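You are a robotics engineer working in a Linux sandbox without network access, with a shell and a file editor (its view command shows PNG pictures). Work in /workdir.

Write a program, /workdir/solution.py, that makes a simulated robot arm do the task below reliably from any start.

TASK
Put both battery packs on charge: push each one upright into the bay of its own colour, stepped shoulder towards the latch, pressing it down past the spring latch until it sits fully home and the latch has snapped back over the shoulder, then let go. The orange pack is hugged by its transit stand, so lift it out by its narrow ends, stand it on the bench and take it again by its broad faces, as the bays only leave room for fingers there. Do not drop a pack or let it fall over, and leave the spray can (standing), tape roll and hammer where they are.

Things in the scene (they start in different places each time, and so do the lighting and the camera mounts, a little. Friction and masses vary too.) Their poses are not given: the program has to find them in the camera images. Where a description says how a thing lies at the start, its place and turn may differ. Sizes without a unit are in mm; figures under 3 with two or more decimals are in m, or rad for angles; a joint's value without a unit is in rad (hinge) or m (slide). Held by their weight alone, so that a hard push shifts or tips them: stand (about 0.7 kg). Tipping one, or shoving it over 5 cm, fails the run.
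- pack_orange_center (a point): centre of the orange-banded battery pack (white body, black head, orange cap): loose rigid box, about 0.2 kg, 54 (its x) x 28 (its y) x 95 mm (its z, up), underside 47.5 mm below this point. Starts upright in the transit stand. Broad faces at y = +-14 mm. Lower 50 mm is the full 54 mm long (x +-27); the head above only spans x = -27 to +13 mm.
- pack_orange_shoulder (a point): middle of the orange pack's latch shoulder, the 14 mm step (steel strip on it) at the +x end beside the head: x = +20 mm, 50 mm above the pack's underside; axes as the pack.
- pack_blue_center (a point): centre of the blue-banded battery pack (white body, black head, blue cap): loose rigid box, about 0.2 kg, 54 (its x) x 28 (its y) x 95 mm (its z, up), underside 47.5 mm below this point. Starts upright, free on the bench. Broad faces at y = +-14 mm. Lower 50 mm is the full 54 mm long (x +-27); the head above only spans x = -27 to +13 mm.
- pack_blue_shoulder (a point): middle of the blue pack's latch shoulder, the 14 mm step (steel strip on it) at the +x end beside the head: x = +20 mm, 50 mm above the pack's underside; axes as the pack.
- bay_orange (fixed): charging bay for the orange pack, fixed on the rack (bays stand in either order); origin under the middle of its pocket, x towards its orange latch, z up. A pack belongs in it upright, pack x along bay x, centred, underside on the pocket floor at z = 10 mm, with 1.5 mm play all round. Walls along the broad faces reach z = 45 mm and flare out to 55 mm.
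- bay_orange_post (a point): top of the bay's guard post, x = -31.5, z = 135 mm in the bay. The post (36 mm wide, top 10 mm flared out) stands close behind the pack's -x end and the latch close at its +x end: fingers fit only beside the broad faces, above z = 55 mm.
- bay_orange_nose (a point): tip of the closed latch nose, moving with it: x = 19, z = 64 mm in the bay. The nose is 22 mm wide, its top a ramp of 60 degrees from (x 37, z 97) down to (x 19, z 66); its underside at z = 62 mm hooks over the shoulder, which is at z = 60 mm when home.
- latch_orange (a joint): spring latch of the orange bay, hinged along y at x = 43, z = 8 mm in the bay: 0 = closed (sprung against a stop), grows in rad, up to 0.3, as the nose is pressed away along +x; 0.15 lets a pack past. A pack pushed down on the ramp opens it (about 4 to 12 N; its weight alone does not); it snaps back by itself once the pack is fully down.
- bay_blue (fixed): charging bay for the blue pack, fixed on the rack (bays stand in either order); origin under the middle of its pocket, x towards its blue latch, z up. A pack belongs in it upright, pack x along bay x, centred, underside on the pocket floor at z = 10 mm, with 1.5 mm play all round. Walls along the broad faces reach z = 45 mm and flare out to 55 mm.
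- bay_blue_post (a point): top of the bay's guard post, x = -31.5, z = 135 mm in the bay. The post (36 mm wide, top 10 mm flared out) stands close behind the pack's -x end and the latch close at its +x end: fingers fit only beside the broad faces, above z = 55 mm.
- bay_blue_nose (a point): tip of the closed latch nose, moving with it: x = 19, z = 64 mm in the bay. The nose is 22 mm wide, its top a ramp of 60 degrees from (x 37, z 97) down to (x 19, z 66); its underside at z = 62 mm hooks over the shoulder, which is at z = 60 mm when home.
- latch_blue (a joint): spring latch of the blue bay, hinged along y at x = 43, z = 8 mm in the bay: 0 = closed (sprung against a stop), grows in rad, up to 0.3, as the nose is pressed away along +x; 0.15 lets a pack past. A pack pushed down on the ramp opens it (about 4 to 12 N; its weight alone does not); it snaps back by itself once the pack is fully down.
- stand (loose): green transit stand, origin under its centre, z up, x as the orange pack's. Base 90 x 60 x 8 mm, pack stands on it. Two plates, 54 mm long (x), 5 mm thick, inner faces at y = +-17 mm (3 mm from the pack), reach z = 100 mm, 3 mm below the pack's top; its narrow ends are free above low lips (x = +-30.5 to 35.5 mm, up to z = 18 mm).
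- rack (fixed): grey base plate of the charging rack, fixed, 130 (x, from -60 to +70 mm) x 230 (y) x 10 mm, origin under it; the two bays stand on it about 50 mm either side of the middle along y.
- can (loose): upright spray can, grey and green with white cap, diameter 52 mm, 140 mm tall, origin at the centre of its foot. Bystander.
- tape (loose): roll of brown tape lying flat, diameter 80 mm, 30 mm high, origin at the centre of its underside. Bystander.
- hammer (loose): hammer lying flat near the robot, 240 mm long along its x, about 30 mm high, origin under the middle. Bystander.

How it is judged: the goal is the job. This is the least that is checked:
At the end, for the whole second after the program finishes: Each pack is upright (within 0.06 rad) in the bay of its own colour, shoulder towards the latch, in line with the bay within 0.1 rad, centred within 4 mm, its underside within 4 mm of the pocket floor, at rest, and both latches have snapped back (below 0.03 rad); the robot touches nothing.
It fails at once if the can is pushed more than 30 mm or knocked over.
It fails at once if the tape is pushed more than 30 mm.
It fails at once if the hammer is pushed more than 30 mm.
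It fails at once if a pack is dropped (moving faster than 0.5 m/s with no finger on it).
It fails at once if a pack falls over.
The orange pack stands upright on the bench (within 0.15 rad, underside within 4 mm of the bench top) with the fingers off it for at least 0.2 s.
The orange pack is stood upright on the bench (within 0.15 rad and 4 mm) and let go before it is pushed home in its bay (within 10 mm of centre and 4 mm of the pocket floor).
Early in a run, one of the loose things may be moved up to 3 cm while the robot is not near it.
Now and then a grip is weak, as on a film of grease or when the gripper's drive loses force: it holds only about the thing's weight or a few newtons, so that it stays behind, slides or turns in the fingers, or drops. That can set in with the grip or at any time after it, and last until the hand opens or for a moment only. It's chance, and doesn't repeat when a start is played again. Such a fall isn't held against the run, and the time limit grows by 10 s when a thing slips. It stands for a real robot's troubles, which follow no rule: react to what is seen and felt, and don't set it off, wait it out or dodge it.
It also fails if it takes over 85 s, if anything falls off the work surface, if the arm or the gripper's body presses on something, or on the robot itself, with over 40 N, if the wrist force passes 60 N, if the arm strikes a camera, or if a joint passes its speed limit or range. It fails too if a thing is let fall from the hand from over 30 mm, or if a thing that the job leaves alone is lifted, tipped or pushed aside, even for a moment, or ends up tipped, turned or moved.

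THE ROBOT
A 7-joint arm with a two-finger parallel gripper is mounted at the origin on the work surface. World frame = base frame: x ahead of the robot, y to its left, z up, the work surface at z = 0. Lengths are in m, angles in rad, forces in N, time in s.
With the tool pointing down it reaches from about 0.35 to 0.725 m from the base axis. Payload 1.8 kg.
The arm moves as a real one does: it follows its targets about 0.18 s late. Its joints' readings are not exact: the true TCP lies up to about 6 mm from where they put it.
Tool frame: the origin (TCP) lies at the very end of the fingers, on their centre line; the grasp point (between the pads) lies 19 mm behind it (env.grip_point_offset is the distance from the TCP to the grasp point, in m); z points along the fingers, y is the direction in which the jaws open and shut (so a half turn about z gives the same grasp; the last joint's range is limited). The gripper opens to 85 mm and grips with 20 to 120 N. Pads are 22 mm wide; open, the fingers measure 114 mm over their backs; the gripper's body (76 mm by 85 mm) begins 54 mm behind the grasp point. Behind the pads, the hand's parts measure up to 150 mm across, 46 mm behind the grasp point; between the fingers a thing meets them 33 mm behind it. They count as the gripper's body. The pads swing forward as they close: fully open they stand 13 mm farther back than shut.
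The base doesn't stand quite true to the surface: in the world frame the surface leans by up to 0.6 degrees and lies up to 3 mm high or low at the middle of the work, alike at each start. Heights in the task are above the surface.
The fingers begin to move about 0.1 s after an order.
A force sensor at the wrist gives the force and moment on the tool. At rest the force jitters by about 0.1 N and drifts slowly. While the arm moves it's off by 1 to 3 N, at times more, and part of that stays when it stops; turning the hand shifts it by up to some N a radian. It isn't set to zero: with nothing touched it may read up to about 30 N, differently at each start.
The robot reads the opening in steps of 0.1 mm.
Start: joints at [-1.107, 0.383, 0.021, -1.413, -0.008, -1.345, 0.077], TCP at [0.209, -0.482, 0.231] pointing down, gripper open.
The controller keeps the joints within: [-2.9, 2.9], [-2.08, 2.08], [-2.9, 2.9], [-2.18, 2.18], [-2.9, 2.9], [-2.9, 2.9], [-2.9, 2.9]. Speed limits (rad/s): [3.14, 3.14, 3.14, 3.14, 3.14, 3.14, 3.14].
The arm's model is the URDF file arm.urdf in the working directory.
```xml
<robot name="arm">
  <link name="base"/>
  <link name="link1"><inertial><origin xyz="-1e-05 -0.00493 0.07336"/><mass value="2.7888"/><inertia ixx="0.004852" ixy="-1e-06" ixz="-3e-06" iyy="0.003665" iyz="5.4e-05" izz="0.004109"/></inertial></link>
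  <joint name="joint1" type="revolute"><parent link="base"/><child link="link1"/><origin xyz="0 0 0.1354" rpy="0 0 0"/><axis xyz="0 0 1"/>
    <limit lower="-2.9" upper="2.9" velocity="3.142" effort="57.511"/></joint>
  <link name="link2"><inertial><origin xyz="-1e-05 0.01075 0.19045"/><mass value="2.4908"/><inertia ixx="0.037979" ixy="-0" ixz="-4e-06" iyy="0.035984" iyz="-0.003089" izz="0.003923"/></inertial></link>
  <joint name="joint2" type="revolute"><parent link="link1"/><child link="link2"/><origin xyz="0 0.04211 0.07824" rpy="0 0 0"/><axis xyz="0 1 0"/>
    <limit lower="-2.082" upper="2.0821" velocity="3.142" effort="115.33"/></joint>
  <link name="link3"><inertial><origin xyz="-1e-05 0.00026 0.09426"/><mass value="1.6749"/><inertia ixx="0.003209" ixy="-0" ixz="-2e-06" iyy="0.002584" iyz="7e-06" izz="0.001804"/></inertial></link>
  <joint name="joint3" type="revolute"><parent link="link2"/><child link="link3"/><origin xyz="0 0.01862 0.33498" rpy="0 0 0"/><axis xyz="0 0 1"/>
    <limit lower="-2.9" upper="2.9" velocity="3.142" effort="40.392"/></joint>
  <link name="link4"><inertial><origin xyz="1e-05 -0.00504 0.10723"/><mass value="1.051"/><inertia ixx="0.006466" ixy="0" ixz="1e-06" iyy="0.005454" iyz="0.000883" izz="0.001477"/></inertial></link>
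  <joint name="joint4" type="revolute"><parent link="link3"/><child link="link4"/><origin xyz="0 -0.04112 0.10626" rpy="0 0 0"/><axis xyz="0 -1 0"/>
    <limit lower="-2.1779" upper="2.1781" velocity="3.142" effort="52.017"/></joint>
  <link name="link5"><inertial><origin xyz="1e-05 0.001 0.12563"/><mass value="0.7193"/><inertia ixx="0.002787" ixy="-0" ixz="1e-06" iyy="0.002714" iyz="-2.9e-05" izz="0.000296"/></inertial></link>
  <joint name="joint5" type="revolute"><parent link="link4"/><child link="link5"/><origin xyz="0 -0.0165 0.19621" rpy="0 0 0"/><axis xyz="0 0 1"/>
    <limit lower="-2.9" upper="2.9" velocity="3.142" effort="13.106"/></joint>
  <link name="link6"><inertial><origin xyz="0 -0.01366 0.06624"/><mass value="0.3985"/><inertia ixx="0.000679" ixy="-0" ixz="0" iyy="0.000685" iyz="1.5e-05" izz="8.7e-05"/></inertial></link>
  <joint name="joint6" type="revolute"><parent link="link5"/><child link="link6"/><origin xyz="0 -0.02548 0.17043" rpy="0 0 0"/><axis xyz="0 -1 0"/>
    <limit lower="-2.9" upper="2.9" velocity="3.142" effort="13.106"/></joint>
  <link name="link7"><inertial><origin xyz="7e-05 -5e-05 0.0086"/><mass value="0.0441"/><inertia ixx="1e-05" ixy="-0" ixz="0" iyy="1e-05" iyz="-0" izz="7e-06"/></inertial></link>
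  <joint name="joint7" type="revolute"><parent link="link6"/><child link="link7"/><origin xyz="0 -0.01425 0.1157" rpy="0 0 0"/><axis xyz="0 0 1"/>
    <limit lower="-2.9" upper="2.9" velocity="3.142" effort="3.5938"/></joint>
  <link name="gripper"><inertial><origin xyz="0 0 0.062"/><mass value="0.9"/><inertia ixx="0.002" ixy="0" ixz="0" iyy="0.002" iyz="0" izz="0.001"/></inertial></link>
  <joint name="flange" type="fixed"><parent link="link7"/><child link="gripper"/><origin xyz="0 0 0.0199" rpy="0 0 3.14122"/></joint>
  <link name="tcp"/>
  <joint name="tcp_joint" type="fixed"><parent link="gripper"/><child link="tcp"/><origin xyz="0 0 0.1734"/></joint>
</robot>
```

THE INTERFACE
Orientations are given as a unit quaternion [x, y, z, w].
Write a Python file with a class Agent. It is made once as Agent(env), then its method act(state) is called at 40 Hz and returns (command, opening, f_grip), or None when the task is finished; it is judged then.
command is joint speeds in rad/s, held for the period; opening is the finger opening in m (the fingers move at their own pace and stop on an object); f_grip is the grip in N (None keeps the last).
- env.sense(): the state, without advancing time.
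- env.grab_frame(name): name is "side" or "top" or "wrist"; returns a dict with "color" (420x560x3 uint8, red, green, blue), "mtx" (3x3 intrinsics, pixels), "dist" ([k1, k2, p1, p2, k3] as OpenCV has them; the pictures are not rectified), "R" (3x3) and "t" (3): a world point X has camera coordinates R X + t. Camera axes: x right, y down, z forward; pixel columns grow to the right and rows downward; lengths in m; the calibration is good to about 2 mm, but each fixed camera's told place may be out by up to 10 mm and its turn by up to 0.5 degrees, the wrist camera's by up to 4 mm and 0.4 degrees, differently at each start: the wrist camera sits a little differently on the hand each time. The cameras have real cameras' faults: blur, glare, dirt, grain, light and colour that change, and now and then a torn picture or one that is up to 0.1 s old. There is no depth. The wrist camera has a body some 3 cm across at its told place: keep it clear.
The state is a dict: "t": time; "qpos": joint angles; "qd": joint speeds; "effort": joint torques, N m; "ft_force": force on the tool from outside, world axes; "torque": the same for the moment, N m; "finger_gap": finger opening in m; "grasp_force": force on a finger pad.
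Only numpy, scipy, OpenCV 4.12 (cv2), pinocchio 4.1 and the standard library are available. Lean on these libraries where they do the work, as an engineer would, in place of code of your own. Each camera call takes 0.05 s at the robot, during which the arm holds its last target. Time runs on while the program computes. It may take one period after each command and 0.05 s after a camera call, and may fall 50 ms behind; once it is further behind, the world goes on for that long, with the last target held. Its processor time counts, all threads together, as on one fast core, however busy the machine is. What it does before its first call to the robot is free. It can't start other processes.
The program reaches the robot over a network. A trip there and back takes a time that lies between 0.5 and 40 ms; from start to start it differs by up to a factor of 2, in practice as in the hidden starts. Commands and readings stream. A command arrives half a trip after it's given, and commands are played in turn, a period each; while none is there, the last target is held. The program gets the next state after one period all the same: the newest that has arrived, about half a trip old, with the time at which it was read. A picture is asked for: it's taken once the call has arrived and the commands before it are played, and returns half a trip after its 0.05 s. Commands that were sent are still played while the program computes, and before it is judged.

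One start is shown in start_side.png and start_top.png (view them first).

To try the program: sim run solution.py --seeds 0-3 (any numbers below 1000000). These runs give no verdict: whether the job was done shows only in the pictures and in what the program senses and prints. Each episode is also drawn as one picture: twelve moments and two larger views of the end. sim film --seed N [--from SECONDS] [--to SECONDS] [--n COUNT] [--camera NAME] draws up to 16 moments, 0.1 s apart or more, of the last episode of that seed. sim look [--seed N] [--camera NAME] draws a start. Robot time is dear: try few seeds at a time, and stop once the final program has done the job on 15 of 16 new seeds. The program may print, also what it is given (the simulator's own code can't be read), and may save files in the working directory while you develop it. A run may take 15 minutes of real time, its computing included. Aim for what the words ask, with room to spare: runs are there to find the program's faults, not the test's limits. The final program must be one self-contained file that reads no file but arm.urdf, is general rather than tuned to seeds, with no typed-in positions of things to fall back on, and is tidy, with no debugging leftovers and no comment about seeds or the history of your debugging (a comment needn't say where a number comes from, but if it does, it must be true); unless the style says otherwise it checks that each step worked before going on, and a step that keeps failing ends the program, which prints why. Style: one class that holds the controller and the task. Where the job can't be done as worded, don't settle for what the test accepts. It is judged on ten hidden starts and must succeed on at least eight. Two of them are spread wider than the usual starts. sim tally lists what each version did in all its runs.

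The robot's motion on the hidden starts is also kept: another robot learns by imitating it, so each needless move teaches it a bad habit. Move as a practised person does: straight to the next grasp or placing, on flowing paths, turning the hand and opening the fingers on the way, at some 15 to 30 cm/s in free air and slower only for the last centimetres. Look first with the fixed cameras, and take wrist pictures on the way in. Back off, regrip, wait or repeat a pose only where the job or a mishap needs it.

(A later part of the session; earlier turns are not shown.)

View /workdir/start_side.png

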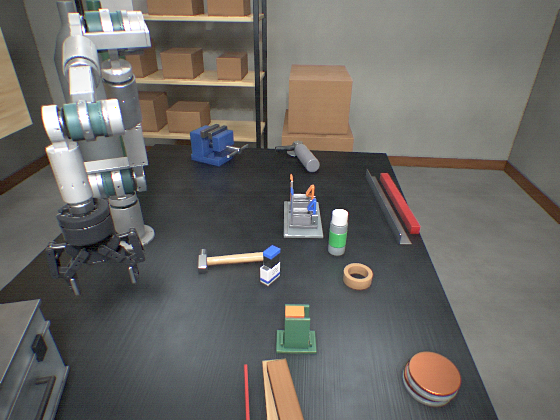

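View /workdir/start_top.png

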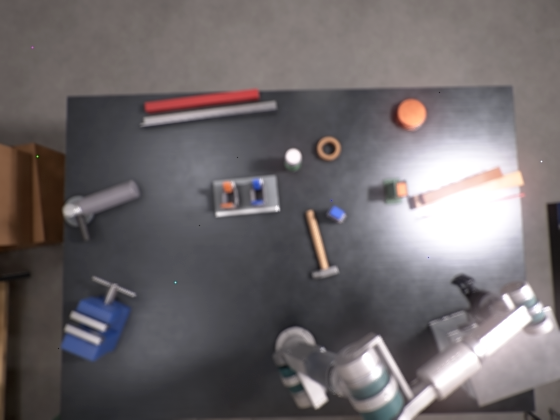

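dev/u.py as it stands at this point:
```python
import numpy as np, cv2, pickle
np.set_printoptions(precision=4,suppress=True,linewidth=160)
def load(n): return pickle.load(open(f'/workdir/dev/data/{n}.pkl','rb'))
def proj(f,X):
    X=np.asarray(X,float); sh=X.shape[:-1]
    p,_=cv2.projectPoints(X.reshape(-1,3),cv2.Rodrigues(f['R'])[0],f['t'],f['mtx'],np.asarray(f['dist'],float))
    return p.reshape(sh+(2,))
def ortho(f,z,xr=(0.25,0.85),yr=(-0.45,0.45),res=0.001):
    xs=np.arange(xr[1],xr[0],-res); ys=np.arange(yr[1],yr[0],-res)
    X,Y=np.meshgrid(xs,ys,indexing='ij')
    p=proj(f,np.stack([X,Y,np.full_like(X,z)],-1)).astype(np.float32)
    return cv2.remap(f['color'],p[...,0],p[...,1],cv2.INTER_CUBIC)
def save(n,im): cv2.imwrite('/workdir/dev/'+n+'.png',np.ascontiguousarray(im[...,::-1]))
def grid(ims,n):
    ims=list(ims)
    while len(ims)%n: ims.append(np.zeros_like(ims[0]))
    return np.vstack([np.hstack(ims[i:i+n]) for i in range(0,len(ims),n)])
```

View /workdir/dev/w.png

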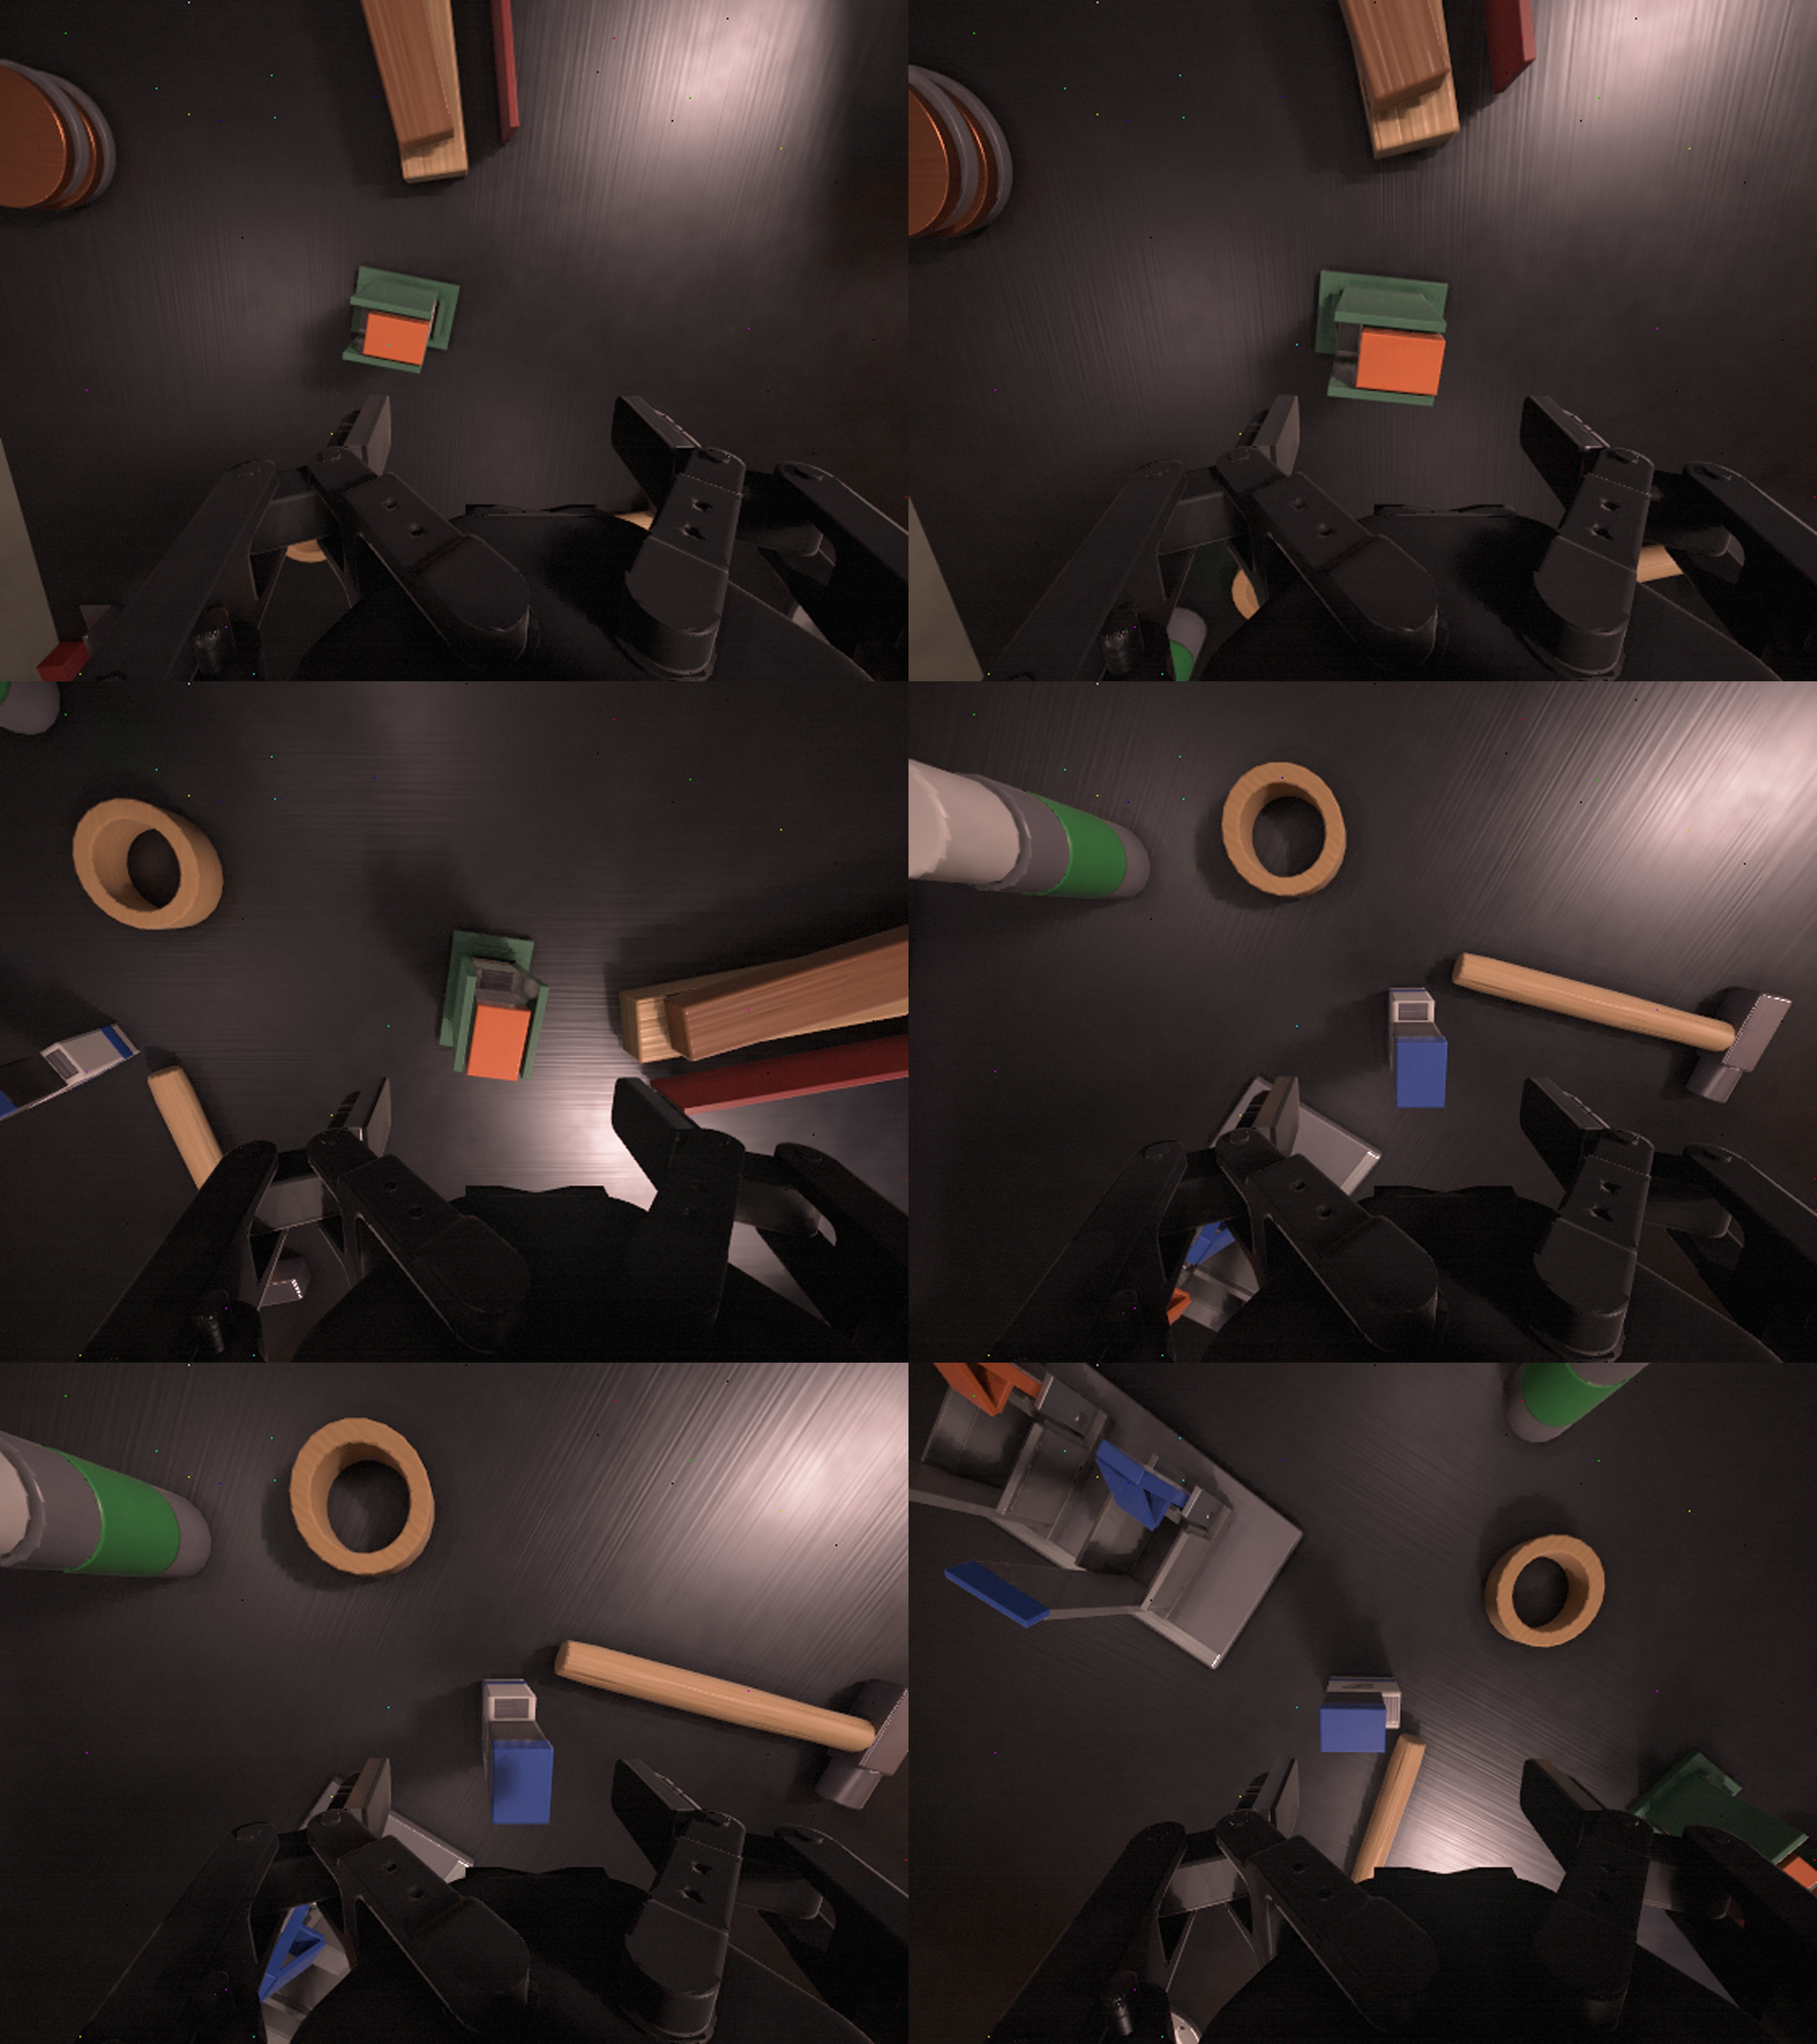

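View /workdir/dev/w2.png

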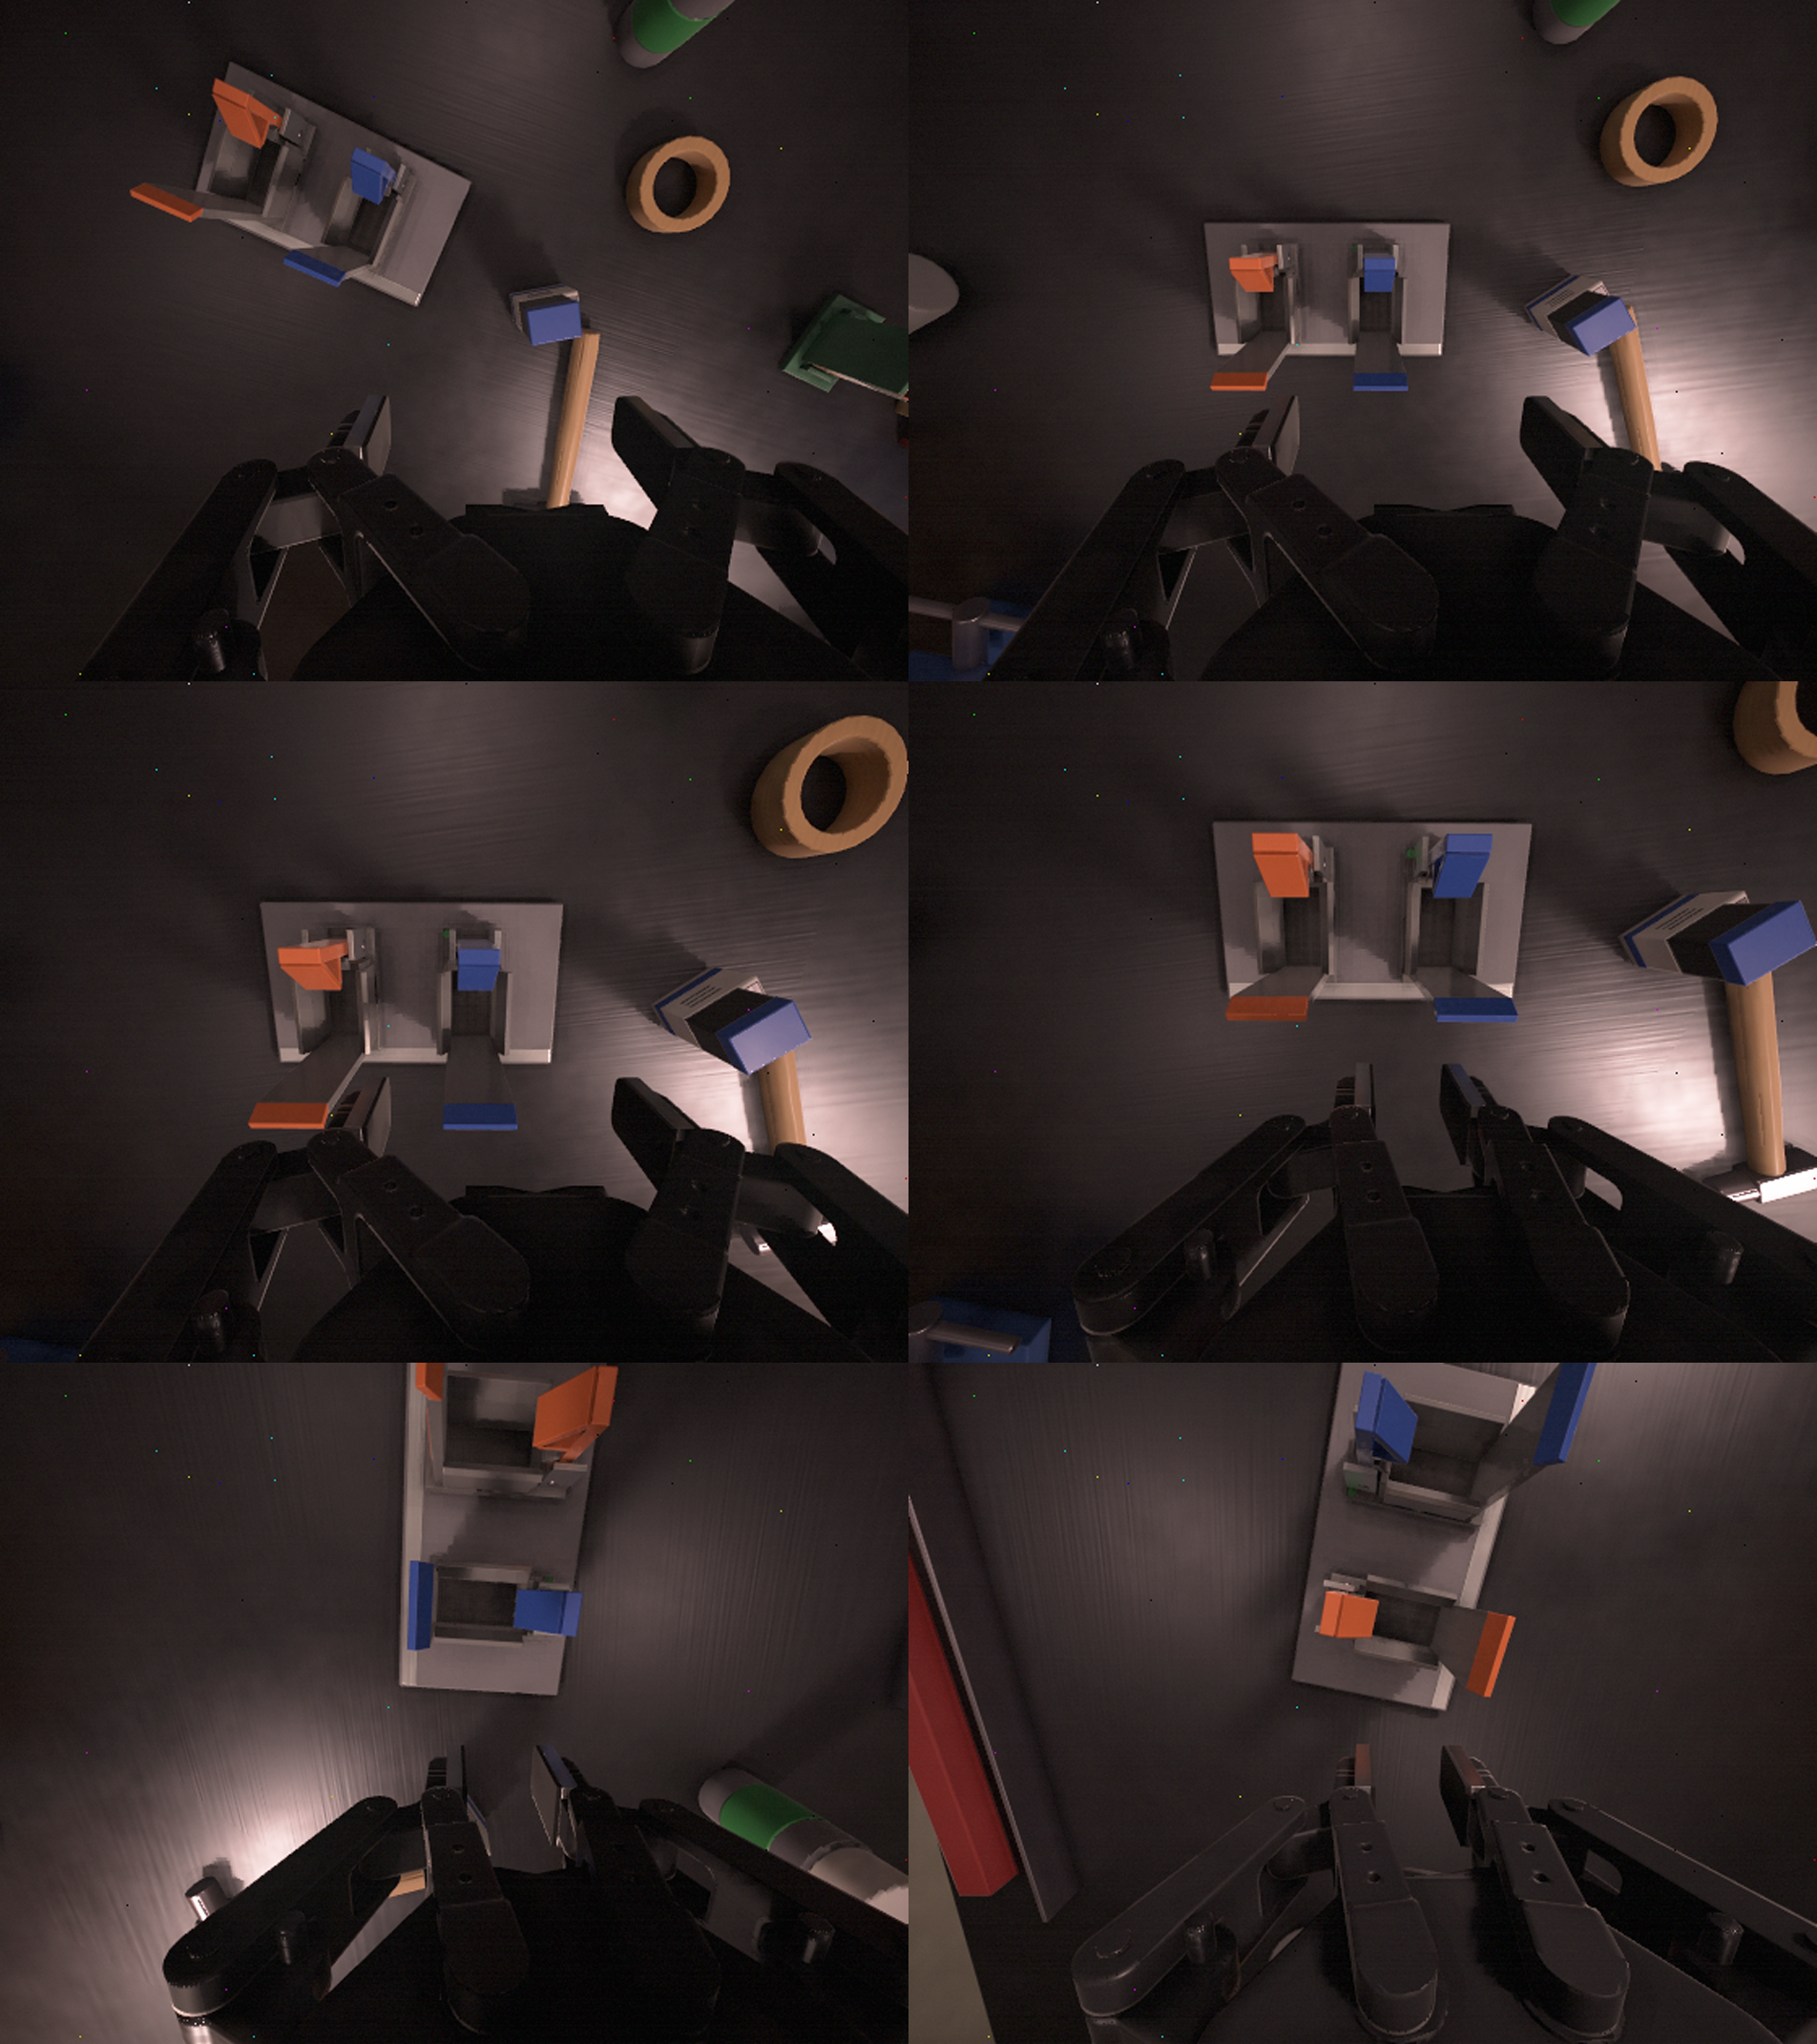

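```bash
cd /workdir/dev; python3 - <<'E'
from u import *
F,L=load('fly5')
t=np.array([l['t'] for l in L]);q=np.array([l['qpos'] for l in L]);qc=np.array([l['qc'] for l in L])
for f in F[3:]:
    i=np.argmin(abs(t-f['st']['t'])); print(f['tag'],(q[i]-qc[i])*1000, q[i], np.degrees(f['T'][:2,2]))
W,H=1800,200
im=np.zeros((H*7,W,3),np.uint8)
for j in range(7):
    e=(q[:,j]-np.interp(t-0.2,t,qc[:,j]))*1000
    pts=np.c_[t/23*W,H*j+H/2-np.clip(e,-20,20)*5].astype(np.int32); cv2.polylines(im,[pts],False,(255,255,0))
    v=np.gradient(qc[:,j],t); pts=np.c_[t/23*W,H*j+H/2-np.clip(v,-1,1)*90].astype(np.int32); cv2.polylines(im,[pts],False,(0,150,255))
    im[H*j+H//2]=80
save('o',im)
ims=[]
for i,(x,y,w) in ((8,(0,50,200)),(12,(170,70,220)),(13,(200,50,200)),(7,(240,170,130)),(4,(230,140,130)),(10,(370,150,100))):
    ims.append(cv2.resize(cv2.convertScaleAbs(F[i]['color'][y:y+w,x:x+w],alpha=1.6),(640,640),interpolation=cv2.INTER_CUBIC))
save('w',grid(ims,3))
E
```

View /workdir/dev/o.png

View /workdir/dev/w.png

```text
st_far [ -1.7172  -0.3825  -5.3524  -0.1126 -13.8873  -1.2053   1.7275] [-0.5659  0.5106  0.0204 -1.305  -0.0269 -1.3271  0.9636] [-0.4541 -0.7168]
st_near [  1.9626  -0.2038  -5.2152   0.2652 -11.7932   2.6715   1.6832] [-0.5006  0.6507  0.0206 -1.267  -0.0284 -1.2209  1.1251] [-0.2234 -0.8012]
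st_x [  2.4042   0.4431  -5.2395   0.4734 -11.3872   2.8233  -1.5246] [-0.4998  0.636   0.0205 -1.2363 -0.0274 -1.2666 -0.4775] [-0.2252 -0.7752]
bl [  2.3929  -1.0426  -4.2724   0.8019 -10.8806   2.2471   3.3058] [ 0.0067  0.391   0.0215 -1.6356 -0.0219 -1.111   1.1367] [ 0.2573 -0.6485]
bl2 [  2.7375  -0.1115  -5.0283   0.2208 -11.4017   2.7815   1.5589] [ 0.0071  0.4299  0.0207 -1.6857 -0.024  -1.023   1.1357] [ 0.1994 -0.672 ]
bl3 [  2.6646   0.4528  -5.0934  -0.3506 -11.5115   3.0592  -1.4121] [ 0.0071  0.3732  0.0207 -1.6049 -0.0217 -1.1613 -0.4683] [ 0.1415 -0.7048]
r0 [  1.681   -0.0422  -5.1985  -0.0368 -10.9161   2.7563   1.3386] [ 0.1689  0.24    0.0206 -1.587  -0.0173 -1.3119 -0.104 ] [ 0.2805 -0.628 ]
r1 [  2.4862  -0.3937  -5.0635   0.3171 -11.4664   1.7252   1.5662] [ 0.3552  0.3794  0.0207 -1.4219 -0.0213 -1.338   0.5108] [ 0.4062 -0.6449]
r2 [  2.2596  -0.0394  -5.0248   0.3878 -11.4038   2.6953   0.9735] [ 0.3549  0.4294  0.0207 -1.5482 -0.0231 -1.1609  0.512 ] [ 0.4317 -0.6029]
r3 [  2.1961   0.0128  -5.0731   0.2075 -11.2791   2.733    1.7853] [ 0.4755  0.3653  0.0207 -1.6456 -0.0215 -1.1279  0.6333] [ 0.4788 -0.5304]
r4 [  1.989   -0.4511  -5.0337  -0.508  -10.8759   2.9858  -1.6163] [ 0.2527  0.4009  0.0207 -1.5923 -0.0219 -1.1456 -1.2218] [ 0.3466 -0.6076]
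r5 [  6.1159   0.3026  -4.6154   0.034  -10.8699   2.7937   2.007 ] [ 0.5753  0.5959  0.0212 -1.2775 -0.026  -1.2659  2.0974] [ 0.5349 -0.5289]
```

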